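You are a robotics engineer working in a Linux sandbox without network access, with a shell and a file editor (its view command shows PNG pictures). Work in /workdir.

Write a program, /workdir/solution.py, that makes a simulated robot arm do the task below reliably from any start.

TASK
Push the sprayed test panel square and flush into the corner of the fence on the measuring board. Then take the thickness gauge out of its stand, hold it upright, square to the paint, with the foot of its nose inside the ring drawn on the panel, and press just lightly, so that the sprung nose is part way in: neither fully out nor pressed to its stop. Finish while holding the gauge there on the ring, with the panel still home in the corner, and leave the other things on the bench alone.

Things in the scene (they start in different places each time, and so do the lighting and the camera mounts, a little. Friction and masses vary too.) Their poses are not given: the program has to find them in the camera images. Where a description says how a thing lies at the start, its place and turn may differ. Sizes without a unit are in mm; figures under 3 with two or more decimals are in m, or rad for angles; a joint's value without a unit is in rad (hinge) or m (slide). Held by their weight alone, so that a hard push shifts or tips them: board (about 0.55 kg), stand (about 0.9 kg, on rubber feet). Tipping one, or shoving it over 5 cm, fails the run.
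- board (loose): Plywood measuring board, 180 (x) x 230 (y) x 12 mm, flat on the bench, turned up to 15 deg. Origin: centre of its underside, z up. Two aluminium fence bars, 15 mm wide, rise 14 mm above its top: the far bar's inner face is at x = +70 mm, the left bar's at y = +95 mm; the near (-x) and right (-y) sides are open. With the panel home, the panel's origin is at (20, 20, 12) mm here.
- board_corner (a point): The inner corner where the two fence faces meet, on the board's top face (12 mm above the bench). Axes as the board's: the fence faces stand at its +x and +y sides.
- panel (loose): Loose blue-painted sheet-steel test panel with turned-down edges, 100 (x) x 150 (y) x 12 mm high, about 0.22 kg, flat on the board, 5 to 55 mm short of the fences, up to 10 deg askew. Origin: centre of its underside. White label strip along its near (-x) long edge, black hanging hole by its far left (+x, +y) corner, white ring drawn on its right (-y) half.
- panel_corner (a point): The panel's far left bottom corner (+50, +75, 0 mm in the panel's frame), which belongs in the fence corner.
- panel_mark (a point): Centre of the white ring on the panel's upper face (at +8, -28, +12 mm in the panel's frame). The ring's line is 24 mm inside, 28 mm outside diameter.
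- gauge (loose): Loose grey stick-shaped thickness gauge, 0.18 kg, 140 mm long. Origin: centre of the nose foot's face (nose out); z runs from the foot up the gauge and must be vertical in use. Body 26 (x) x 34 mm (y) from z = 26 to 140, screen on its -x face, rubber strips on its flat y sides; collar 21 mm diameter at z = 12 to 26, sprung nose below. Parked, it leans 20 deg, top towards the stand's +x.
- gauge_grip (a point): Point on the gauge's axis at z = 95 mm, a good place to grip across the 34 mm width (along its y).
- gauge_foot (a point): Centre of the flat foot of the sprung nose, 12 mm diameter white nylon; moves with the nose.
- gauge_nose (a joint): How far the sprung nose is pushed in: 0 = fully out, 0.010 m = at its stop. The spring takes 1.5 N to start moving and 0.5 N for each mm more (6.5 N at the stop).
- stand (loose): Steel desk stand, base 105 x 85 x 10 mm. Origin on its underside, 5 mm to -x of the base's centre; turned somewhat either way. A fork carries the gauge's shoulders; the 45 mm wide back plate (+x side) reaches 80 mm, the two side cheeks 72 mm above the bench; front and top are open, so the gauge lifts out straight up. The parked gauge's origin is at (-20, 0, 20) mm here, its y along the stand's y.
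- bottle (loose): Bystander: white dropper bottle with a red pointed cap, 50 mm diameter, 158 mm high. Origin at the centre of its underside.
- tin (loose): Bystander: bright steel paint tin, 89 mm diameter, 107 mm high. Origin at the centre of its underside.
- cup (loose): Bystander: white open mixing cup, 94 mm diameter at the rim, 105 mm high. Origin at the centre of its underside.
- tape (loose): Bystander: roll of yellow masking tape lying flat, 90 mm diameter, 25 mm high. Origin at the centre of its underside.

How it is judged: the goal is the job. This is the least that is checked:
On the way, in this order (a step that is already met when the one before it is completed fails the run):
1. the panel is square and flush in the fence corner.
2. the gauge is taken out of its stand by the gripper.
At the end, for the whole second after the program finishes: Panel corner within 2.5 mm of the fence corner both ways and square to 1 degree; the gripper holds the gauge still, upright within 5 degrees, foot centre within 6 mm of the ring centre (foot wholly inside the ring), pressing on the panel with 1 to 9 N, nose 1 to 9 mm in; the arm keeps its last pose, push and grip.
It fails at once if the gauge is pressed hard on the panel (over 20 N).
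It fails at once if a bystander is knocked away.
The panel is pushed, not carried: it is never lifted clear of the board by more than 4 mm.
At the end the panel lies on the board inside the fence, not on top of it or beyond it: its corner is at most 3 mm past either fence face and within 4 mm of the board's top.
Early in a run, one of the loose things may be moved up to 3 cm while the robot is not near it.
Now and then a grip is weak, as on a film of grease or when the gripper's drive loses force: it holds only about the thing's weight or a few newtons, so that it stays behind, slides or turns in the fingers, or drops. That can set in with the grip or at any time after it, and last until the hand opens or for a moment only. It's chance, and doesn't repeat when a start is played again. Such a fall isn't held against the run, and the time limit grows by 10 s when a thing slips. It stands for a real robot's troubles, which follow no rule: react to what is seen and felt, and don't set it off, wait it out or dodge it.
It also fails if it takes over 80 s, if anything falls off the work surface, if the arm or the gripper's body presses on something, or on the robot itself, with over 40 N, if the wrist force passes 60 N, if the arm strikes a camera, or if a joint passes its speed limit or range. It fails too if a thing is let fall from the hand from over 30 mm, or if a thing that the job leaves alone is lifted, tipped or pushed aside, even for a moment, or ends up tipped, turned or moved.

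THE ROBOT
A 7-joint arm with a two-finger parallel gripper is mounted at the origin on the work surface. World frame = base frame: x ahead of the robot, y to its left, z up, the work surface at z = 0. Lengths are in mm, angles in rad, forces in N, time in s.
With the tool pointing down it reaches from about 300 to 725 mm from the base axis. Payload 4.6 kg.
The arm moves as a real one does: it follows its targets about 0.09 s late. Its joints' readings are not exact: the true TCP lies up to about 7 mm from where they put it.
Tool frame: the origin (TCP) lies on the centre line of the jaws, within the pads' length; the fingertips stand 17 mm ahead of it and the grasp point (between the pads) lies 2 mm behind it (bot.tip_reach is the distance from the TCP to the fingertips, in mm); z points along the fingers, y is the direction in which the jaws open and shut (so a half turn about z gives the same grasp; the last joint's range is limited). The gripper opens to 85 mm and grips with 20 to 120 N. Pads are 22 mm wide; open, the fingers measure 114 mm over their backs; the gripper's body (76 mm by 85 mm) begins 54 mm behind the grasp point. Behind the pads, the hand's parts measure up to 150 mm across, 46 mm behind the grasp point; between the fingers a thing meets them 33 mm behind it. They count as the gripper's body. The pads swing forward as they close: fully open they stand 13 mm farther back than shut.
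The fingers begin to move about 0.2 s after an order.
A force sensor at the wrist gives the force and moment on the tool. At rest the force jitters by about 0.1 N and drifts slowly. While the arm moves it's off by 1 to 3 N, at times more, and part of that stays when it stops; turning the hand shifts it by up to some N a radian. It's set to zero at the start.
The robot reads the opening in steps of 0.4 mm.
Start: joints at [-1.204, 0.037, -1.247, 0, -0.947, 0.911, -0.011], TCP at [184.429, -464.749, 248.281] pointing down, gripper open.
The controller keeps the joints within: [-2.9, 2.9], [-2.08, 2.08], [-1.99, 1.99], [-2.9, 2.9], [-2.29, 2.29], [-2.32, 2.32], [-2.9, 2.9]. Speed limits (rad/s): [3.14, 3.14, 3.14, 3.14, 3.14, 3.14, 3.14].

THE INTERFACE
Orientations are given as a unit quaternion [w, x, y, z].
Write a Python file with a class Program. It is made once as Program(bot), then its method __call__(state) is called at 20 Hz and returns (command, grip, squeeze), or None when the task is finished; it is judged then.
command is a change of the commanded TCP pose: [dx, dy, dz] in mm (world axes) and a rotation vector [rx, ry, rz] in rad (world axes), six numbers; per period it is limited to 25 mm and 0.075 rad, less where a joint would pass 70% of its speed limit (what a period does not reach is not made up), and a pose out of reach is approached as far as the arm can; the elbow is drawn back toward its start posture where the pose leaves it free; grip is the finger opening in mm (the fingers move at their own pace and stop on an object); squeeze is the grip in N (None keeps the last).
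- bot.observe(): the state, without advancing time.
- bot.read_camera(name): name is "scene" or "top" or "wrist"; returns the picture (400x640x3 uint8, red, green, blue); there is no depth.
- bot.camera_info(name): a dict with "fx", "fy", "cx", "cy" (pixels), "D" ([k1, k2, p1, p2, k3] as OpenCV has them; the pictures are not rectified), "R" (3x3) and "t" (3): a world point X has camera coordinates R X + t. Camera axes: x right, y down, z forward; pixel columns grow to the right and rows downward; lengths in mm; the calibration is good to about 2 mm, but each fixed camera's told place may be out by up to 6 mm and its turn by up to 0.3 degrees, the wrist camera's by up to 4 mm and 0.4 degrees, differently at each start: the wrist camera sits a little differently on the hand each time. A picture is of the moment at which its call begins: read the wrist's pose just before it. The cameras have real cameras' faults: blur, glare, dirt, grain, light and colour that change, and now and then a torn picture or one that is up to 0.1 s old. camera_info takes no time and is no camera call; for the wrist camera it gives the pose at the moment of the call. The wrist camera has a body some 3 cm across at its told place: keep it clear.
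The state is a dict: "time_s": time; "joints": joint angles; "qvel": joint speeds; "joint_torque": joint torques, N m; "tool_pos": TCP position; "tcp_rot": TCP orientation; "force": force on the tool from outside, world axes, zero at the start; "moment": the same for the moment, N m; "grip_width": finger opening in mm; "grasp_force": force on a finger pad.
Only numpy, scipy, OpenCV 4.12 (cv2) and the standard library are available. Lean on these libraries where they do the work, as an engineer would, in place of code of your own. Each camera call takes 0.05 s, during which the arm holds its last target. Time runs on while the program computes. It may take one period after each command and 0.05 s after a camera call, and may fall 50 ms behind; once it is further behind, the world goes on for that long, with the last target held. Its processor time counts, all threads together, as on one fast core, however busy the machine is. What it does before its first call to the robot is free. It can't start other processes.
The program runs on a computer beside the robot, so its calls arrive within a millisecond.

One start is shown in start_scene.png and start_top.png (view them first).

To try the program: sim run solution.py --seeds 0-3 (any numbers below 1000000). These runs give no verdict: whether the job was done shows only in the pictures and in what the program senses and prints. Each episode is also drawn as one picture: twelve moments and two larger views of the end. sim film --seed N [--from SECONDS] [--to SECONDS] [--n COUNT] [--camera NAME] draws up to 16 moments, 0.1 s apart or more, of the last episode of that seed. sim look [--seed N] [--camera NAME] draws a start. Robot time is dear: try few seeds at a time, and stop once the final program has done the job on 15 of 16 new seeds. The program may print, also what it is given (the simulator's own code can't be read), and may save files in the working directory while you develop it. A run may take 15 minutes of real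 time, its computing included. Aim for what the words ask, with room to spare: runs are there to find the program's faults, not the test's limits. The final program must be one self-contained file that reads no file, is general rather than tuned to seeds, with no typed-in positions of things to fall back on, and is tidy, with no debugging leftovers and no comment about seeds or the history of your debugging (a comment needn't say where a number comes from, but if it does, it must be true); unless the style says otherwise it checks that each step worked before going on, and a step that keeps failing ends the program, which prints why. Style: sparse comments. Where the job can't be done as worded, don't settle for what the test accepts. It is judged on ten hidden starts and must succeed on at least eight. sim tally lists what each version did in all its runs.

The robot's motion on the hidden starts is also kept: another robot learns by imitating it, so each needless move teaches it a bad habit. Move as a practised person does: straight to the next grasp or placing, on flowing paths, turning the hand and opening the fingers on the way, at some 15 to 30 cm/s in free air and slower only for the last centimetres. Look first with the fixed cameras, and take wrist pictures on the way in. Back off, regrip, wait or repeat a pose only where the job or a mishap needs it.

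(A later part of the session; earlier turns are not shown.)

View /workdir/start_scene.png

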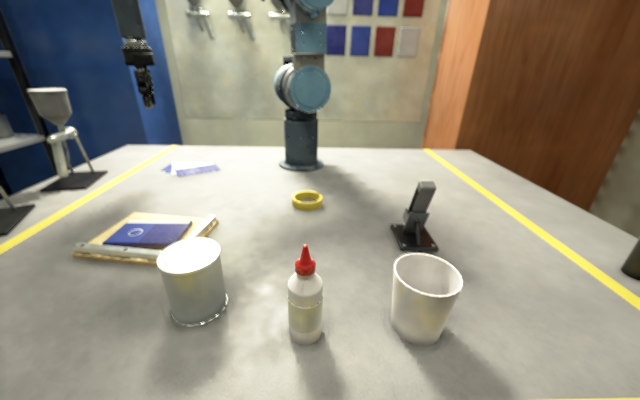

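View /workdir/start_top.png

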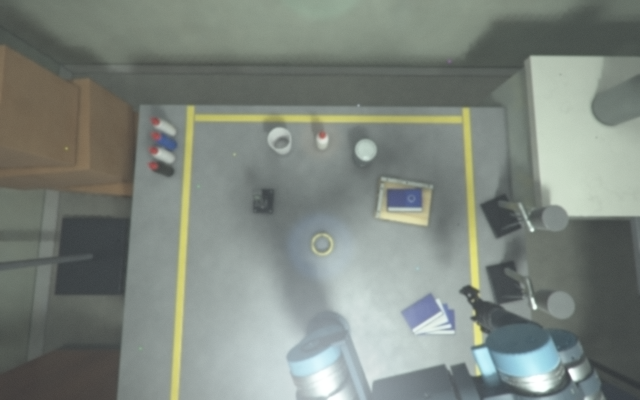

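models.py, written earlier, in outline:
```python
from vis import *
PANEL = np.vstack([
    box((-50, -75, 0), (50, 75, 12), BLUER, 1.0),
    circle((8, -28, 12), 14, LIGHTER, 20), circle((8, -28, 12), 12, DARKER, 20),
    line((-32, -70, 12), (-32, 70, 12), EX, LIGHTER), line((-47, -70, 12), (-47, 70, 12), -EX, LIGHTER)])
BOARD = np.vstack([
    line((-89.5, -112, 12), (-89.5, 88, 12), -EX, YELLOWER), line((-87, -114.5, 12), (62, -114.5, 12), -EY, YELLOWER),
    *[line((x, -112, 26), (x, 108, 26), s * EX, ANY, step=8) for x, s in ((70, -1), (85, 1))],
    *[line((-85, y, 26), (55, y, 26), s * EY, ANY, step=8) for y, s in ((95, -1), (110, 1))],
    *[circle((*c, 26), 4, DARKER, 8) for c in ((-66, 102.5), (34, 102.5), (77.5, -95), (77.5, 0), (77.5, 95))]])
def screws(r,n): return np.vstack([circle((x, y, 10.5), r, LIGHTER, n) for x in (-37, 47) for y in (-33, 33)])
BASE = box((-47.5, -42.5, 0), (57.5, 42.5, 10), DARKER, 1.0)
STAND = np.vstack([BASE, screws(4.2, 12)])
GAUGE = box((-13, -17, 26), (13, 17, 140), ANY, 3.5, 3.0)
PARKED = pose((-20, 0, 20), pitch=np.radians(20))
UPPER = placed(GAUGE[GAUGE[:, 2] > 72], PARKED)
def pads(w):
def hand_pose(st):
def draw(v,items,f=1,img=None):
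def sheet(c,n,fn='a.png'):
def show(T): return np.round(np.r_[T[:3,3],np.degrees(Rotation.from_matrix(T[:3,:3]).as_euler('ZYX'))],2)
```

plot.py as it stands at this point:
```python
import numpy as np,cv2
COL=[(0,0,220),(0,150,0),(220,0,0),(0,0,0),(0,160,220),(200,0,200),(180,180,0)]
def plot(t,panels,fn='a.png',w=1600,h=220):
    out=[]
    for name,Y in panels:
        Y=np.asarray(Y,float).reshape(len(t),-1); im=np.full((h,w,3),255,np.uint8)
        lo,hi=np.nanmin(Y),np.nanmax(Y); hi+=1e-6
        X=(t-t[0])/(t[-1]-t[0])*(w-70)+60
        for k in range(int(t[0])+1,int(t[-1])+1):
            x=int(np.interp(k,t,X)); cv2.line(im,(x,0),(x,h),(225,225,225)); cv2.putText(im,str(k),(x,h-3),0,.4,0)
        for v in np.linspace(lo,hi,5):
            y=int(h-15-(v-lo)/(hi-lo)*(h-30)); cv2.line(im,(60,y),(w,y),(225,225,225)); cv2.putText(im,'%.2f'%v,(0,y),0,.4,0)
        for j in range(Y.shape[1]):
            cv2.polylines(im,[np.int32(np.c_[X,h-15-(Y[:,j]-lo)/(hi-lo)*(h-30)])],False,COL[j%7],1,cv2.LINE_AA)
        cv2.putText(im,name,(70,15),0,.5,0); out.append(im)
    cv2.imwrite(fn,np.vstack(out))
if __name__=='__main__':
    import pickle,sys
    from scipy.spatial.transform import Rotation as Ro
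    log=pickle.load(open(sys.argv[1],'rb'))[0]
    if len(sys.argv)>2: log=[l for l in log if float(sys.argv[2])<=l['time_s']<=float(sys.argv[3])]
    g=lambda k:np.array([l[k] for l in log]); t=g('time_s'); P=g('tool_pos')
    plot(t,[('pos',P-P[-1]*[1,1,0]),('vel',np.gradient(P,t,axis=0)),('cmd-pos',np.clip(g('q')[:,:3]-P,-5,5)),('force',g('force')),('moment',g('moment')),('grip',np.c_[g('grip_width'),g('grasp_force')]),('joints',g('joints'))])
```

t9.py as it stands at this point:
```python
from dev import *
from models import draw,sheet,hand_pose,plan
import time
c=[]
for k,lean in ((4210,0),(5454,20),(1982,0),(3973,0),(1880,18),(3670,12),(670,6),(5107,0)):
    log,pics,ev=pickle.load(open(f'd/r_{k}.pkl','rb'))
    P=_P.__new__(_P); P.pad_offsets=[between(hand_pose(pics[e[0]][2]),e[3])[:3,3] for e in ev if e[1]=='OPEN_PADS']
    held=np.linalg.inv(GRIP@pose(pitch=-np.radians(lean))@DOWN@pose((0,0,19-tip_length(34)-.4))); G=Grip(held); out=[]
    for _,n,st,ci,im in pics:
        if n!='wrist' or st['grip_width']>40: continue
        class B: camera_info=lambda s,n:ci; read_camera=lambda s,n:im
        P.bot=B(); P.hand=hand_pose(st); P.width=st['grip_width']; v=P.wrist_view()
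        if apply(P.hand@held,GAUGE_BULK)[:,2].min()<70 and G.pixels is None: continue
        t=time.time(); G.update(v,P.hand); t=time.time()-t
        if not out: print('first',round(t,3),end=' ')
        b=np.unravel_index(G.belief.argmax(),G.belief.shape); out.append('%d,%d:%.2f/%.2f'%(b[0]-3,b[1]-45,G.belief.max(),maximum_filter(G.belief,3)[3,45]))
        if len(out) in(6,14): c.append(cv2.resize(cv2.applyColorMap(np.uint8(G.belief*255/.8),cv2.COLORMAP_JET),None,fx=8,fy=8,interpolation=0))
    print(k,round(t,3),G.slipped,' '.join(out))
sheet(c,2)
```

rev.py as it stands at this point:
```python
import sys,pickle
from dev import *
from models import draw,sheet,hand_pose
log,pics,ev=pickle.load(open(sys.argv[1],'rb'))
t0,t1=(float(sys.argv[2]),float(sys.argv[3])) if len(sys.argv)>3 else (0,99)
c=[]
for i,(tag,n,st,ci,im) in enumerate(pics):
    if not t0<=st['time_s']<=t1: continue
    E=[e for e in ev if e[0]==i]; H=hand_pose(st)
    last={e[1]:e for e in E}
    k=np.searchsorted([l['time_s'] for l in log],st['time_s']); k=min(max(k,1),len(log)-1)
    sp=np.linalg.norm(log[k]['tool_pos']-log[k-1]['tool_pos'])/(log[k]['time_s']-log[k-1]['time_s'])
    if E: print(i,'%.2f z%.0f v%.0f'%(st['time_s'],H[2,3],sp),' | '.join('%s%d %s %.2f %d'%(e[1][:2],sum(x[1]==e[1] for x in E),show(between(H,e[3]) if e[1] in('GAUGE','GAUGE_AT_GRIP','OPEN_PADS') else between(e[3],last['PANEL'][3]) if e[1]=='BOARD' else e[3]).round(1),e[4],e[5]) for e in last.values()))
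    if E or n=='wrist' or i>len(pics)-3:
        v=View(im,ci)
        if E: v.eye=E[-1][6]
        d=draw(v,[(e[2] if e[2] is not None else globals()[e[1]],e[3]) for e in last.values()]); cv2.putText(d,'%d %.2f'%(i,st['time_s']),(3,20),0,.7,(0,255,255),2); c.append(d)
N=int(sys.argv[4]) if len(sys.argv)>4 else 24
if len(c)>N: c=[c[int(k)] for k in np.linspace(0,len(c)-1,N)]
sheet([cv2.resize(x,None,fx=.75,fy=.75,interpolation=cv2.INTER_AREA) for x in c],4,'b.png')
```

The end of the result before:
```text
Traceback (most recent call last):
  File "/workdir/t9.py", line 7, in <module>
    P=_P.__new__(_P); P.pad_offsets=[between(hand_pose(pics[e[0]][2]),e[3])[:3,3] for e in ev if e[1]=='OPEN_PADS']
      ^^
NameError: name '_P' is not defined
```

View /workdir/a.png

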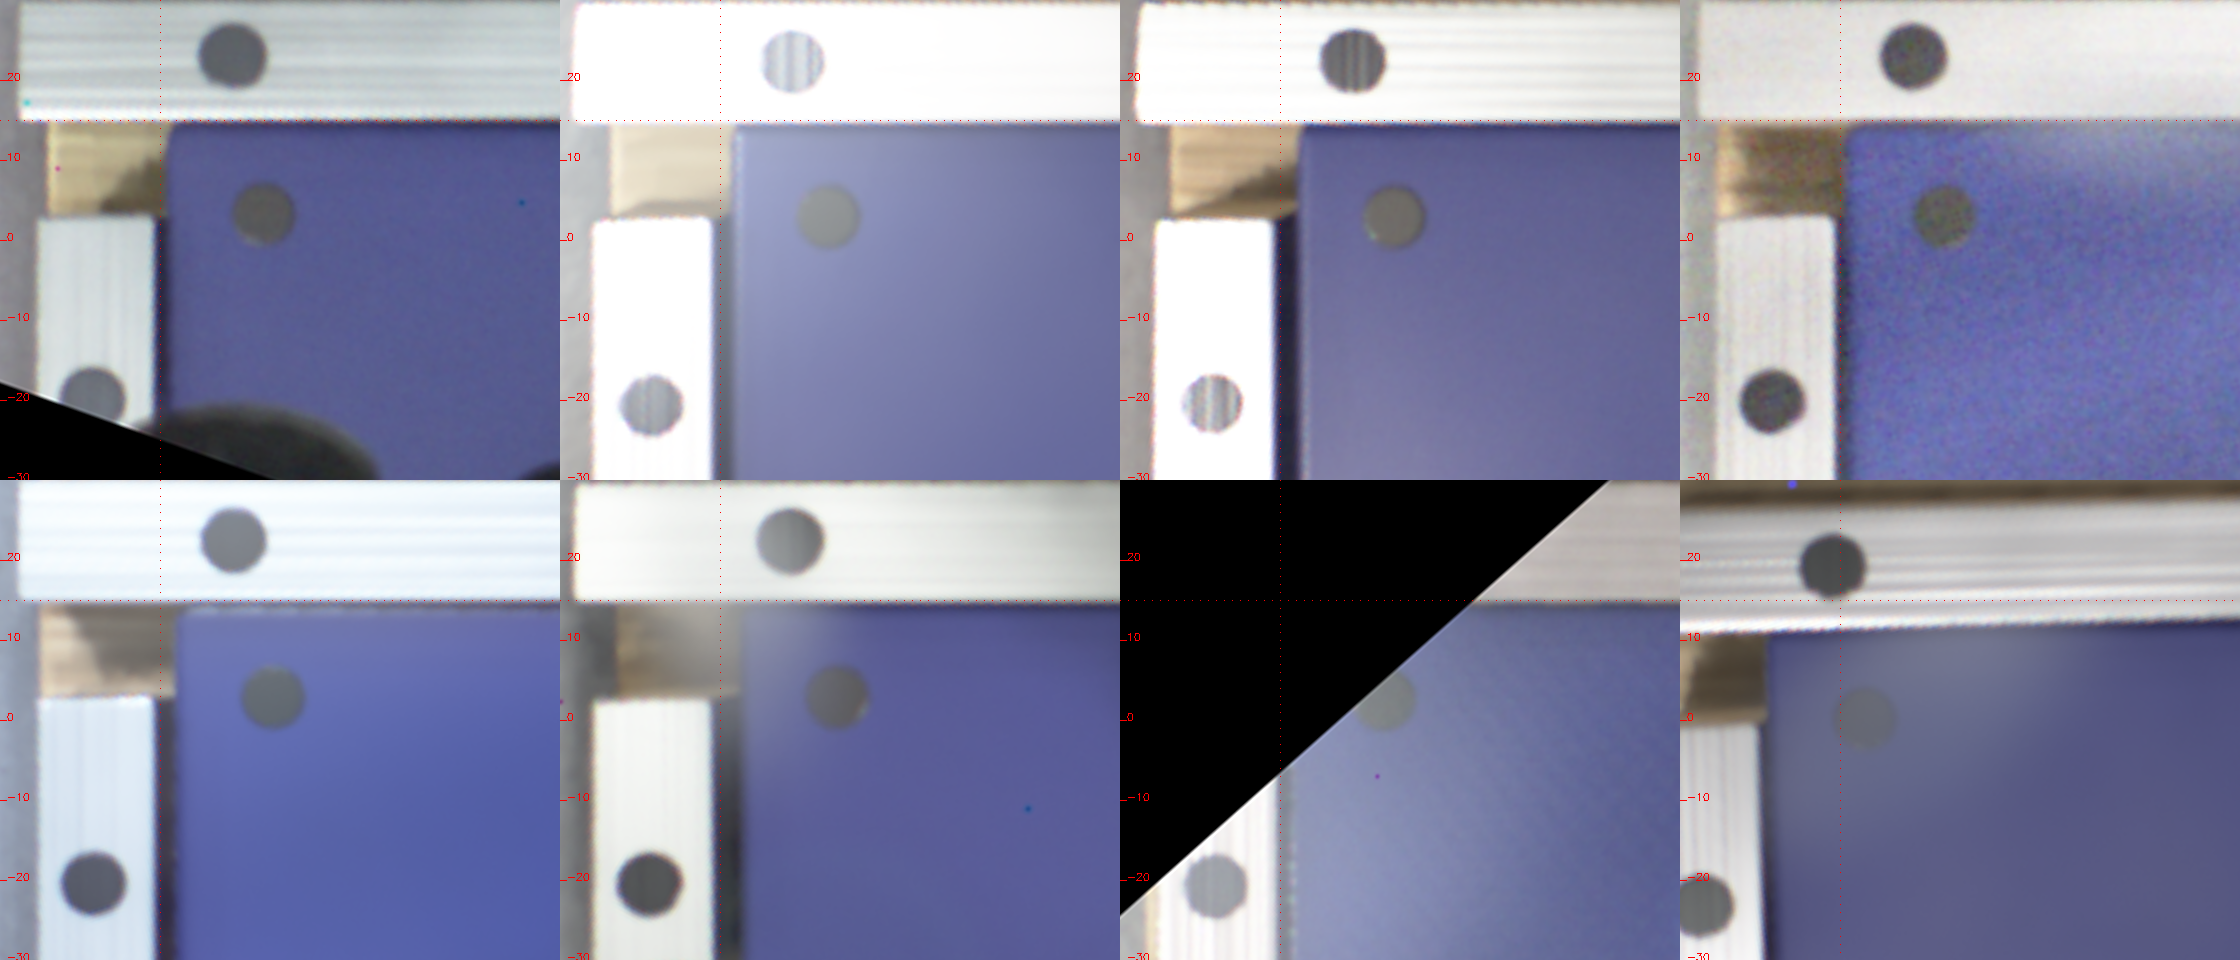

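```bash
cd /workdir; sed -i 's/^import time/import time\nfrom dev import _P/' t9.py; python3 t9.py
```

View /workdir/a.png

```text
first 0.816 4210 0.027 False -2,1:0.23/0.21 -2,1:0.39/0.36 -2,1:0.48/0.47 10,17:0.29/0.28 3,41:0.19/0.17 0,45:0.12/0.10 3,41:0.08/0.06 0,-1:0.29/0.29 0,-1:0.44/0.44 0,-1:0.51/0.51 0,-1:0.56/0.56 0,-1:0.34/0.34 0,-1:0.43/0.43 0,-1:0.47/0.47 -2,1:0.47/0.45 -2,1:0.50/0.46 -2,1:0.49/0.46 -2,1:0.49/0.47 -2,1:0.48/0.47 -2,1:0.49/0.47
first 0.22 5454 0.03 False -3,-45:0.15/0.14 -1,-1:0.26/0.26 -1,-1:0.33/0.33 -1,-1:0.38/0.38 -1,-1:0.45/0.45 -1,-1:0.50/0.50 -1,-1:0.53/0.53 -1,-1:0.54/0.54 1,0:0.42/0.42 1,0:0.43/0.43 1,0:0.26/0.26 -1,-1:0.37/0.37 0,-1:0.44/0.44 0,-1:0.46/0.46 0,-1:0.49/0.49 1,-1:0.50/0.50 1,-1:0.49/0.49 1,-1:0.48/0.48 13,-33:0.49/0.45
first 0.125 1982 0.025 True -2,-2:0.24/0.19 -2,-2:0.38/0.31 -2,-2:0.47/0.37 -2,-2:0.52/0.42 -2,-2:0.56/0.44 -2,-2:0.57/0.46 -2,-2:0.57/0.45 -2,-2:0.59/0.46 -2,-2:0.61/0.48 -3,-1:0.61/0.50 -3,-1:0.60/0.49 -3,-1:0.36/0.29 -3,-1:0.43/0.34 -3,-1:0.48/0.34 -2,-2:0.47/0.33
first 0.188 3973 0.029 False -1,0:0.21/0.21 -1,0:0.35/0.35 -1,0:0.42/0.42 -1,0:0.43/0.43 -1,0:0.49/0.49 -1,0:0.29/0.29 -1,0:0.17/0.17 -1,0:0.35/0.35 -1,-1:0.42/0.42 4,-5:0.46/0.44 4,-5:0.49/0.48 4,-5:0.29/0.29 -1,-1:0.42/0.42 2,-3:0.49/0.48 -1,-1:0.53/0.53 -1,-1:0.54/0.54 -1,-1:0.53/0.53 -1,-1:0.49/0.49
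first 0.112 1880 0.021 True -3,21:0.13/0.08 6,16:0.19/0.13 3,-1:0.23/0.19 -1,34:0.31/0.24 2,-1:0.27/0.24 -2,0:0.22/0.21 -2,0:0.13/0.13 -2,0:0.08/0.08 11,-45:0.20/0.08 11,-45:0.30/0.08 12,-40:0.33/0.14 12,-40:0.38/0.23 11,-45:0.43/0.30 3,-1:0.47/0.38 3,-1:0.50/0.42 3,-1:0.50/0.41 3,-1:0.51/0.42 3,-1:0.49/0.43 3,-1:0.47/0.42
first 0.219 3670 0.028 True -1,18:0.21/0.00 3,20:0.26/0.18 -2,-1:0.32/0.32 -2,-1:0.41/0.40 -2,-1:0.25/0.24 -1,-1:0.34/0.34 -2,0:0.46/0.44 -3,0:0.52/0.51 -3,0:0.31/0.31 -3,0:0.19/0.18 -2,-1:0.36/0.34 -2,-1:0.47/0.43 -2,-1:0.53/0.49 -2,-1:0.57/0.50
first 0.122 670 0.026 False -1,-1:0.15/0.15 0,-1:0.30/0.30 -1,0:0.42/0.42 -1,0:0.50/0.50 -1,0:0.55/0.55 -1,0:0.33/0.33 -1,0:0.20/0.20 -1,-1:0.36/0.36 -1,-1:0.46/0.46 -1,-1:0.28/0.28 -1,-1:0.40/0.40 -1,-1:0.49/0.49 0,-1:0.53/0.53 -1,-1:0.57/0.57 -1,-1:0.57/0.57 -1,-1:0.58/0.58 -1,-1:0.35/0.35 -1,-1:0.21/0.21 -1,-1:0.37/0.37 -1,-1:0.46/0.46
first 0.14 5107 0.026 False 13,0:0.19/0.16 11,24:0.17/0.09 5,-5:0.29/0.28 5,-5:0.39/0.39 0,0:0.45/0.45 0,0:0.50/0.50 0,0:0.55/0.55 0,0:0.33/0.33 1,-1:0.44/0.44 1,-1:0.51/0.51 1,-1:0.53/0.53 1,-1:0.53/0.53 1,-1:0.55/0.55 0,-1:0.55/0.55 0,-1:0.57/0.57 0,-1:0.57/0.57 0,-1:0.57/0.57 0,-1:0.55/0.55 0,-1:0.33/0.33 0,-1:0.39/0.39
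```

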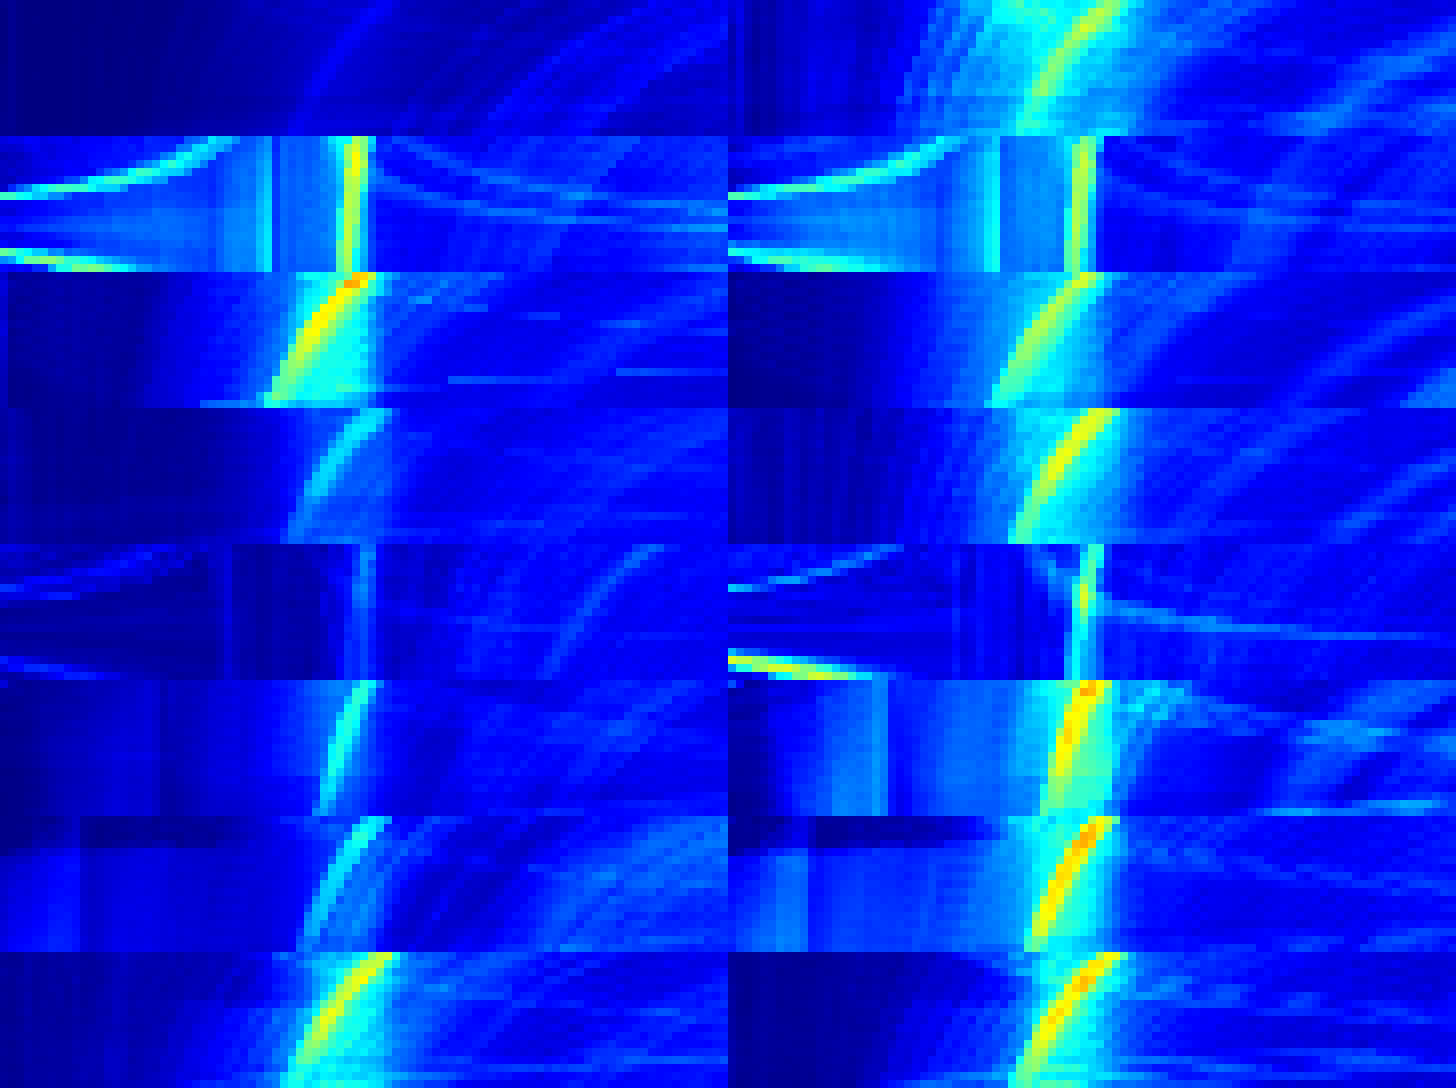

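```bash
cd /workdir; cat > t10.py <<'E'
from dev import *
from models import draw,sheet,hand_pose,plan
import glob
O=[]
for f in glob.glob('d/p2_*')+glob.glob('d/r_*'):
    log,pics=pickle.load(open(f,'rb'))[:2]; o=[]
    for _,n,st,ci,im in [p for p in pics if p[1]=='wrist' and p[2]['grip_width']>85][:5]:
        H=hand_pose(st); T,s,_=View(im,ci).fit(OPEN_PADS,H,(3,3,3,1e-4,1e-4,1e-4),(32,14,5,3))
        if s>.7:o.append(between(H,T)[:3,3])
    print(f,len(o),np.median(o,0) if o else ''); 
    if o: O.append(np.median(o,0))
print(np.mean(O,0),np.std(O,0),np.min(O,0),np.max(O,0))
E
python3 t10.py; sed -i "s/globals()\[e\[1\]\]/globals().get(e[1],GAUGE[:3])/" rev.py; python3 rev.py d/r_1982.pkl 7.5 30 16; python3 plot.py d/r_1982.pkl 7.5 14
```

View /workdir/b.png

View /workdir/a.png

```text
d/p2_4294.pkl 2 [0.3  0.18 0.23]
d/p2_4867.pkl 2 [-2.21 -2.14  5.93]
d/p2_718.pkl 2 [-3.41 -1.85  6.7 ]
d/p2_6001.pkl 0 
d/p2_5107.pkl 0 
d/p2_3471.pkl 1 [-5.44  1.3   9.35]
d/p2_5447.pkl 2 [-5.24  1.65  1.21]
d/p2_3670.pkl 1 [-5.06 -1.98  4.93]
d/p2_3019.pkl 0 
d/p2_648.pkl 0 
d/p2_5529.pkl 0 
d/p2_3440.pkl 2 [ 0.14 -0.52 -2.48]
d/r_5454.pkl 5 [-4.23 -2.22  0.49]
d/r_3670.pkl 5 [-2.74 -0.62  0.01]
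d/r_4210.pkl 5 [-1.47  0.53  3.31]
d/r_670.pkl 5 [-3.42 -0.75  0.09]
d/r_5107.pkl 5 [-2.46  2.18 -0.06]
d/r_1982.pkl 5 [-5.41  1.19  1.36]
d/r_3242.pkl 5 [-4.93  1.77 -0.07]
d/r_1140.pkl 5 [-4.87 -1.92  3.11]
d/r_3973.pkl 5 [0.46 1.53 2.59]
d/r_4223.pkl 5 [-2.35  0.58 -0.67]
d/r_1880.pkl 5 [-2.84  1.74 -1.76]
[-3.07  0.04  1.9 ] [1.92 1.52 3.05] [-5.44 -2.22 -2.48] [0.46 2.18 9.35]
24 7.62 z232 v164 ot1 [ 482.2 -137.    -1.   -26.8   -0.5   -0.1] 0.65 95
25 7.78 z232 v161 ot2 [ 481.9 -137.2   -1.2  -27.1   -0.2    0.1] 0.55 82
26 7.92 z227 v156 ot1 [ 484.1 -138.1    2.6  -26.5   -0.7   -0.2] 0.66 99
27 8.07 z219 v120 ot1 [ 482.5 -138.     0.1  -26.5   -0.4    0.1] 0.65 100
28 8.22 z208 v103 ot1 [ 482.4 -138.    -0.3  -26.2   -0.6    0.3] 0.74 114
29 8.38 z187 v154 ot1 [ 482.  -137.7   -0.7  -26.1   -0.7    0.4] 0.79 123
30 8.53 z165 v125 ot1 [ 484.1 -139.1    2.3  -25.7   -0.4   -0.1] 0.62 95
31 8.68 z149 v94 ot1 [ 483.  -138.3   -0.8  -25.8    0.4   -0.4] 0.64 98
32 9.47 z125 v5 GA1 [   0.2   -0.7   -1.5    0.    -2.  -179.8] 0.47 18
33 9.62 z135 v104 GA1 [   0.8   -0.6   -3.     0.    -3.2 -179.8] 0.81 30
34 9.78 z158 v150 GA1 [  -0.3   -0.6   -1.8   -0.    -0.4 -180. ] 0.66 25
35 9.93 z181 v142 GA1 [ -0.4  -0.2  -3.7  -0.   -1.5 179.9] 0.75 27
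36 10.07 z205 v130 GA1 [ -0.2  -0.3  -4.5   0.   -1.4 179.9] 0.81 29
37 10.22 z221 v109 GA1 [ -0.4  -0.2  -3.7  -0.   -1.5 179.9] 0.78 28
38 10.38 z229 v217 GA1 [ -0.5  -0.2  -3.2  -0.   -1.4 179.8] 0.84 31
39 10.53 z232 v241 GA1 [ -0.5  -0.2  -3.4   0.   -1.4 179.8] 0.81 30 | PA1 [612.9 139.4  12.2 -10.   -0.   -0. ] 0.91 39
40 10.68 z232 v244 GA1 [   0.2   -0.5   -7.7    0.    -1.  -179.9] 0.86 31 | PA2 [614.1 132.7  16.4 -11.8  -0.1  -0.3] 0.69 79 | BO2 [20.4 20.3 12.   0.  -0.   0. ] 0.88 67 | ot1 [590.1 117.    4.4 -11.8  -0.1  -0.3] 0.78 148
41 10.82 z230 v243 GA1 [  0.   -0.3  -5.3  -0.   -1.4 180. ] 0.80 28 | PA2 [614.1 133.6  16.  -12.   -0.1  -0.1] 0.76 117 | BO2 [20.4 20.2 12.  -0.2 -0.   0. ] 0.91 68 | ot1 [590.  118.    4.  -11.9  -0.1  -0.1] 0.80 180
42 10.97 z228 v238 GA1 [  0.1  -0.3  -4.4  -0.   -1.8 180. ] 0.60 21 | PA2 [613.4 135.3  13.4 -12.2  -0.1   0.4] 0.85 155 | BO2 [19.6 21.6 12.  -0.2  0.   0. ] 0.83 72 | ot1 [589.8 118.3   1.3 -12.   -0.1   0.4] 0.84 228
43 11.12 z224 v231 GA1 [ -0.2  -0.3  -5.2  -0.   -1.3 179.9] 0.75 27 | PA2 [613.  135.3  14.3 -12.2  -0.2   0.4] 0.81 145 | BO2 [19.6 21.3 12.  -0.3 -0.   0. ] 0.76 107 | ot1 [589.5 118.6   2.1 -11.9  -0.2   0.4] 0.76 244
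44 11.28 z216 v204 GA1 [ -0.6  -0.3  -5.5  -0.   -1.  179.9] 0.69 25 | PA2 [612.1 135.   14.3 -12.2   0.1  -0.5] 0.67 97 | BO2 [19.3 20.1 12.  -0.3 -0.   0. ] 0.90 127 | ot1 [589.  119.3   2.5 -11.9   0.1  -0.5] 0.76 216
45 11.43 z202 v108 GA1 [  -0.1   -0.8   -0.7    0.     0.3 -179.8] 0.66 27 | PA2 [611.2 135.3  15.4 -12.1  -0.1   0.2] 0.54 61 | BO2 [18.6 20.2 12.  -0.1 -0.   0. ] 0.99 135 | ot1 [588.9 119.4   3.3 -12.1  -0.1   0.2] 0.75 185
46 11.57 z181 v142 GA1 [  -0.2   -0.8   -4.3    0.     0.1 -179.8] 0.82 31 | PA2 [611.  135.3   9.8 -12.3  -0.2   0.5] 0.58 59 | BO2 [18.6 20.3 12.   0.  -0.   0. ] 0.91 122 | ot1 [588.7 119.4  -2.4 -12.4  -0.2   0.5] 0.74 173
47 11.72 z163 v87 GA1 [  -0.3   -0.6   -7.9   -0.    -0.7 -180. ] 0.82 28 | PA2 [610.6 135.3  15.6 -12.2  -0.2   0.4] 0.62 51 | BO2 [18.4 20.2 12.  -0.  -0.   0. ] 0.96 124 | ot1 [588.6 119.5   3.4 -12.1  -0.2   0.4] 0.73 153
48 11.88 z152 v46 GA1 [  -0.2   -0.6   -7.4   -0.    -0.9 -179.9] 0.82 28 | PA2 [610.4 135.4  15.5 -12.2  -0.4   0.4] 0.63 48 | BO2 [18.3 20.3 12.  -0.  -0.   0. ] 0.97 123 | ot1 [588.5 119.4   3.3 -12.2  -0.4   0.4] 0.76 152
```

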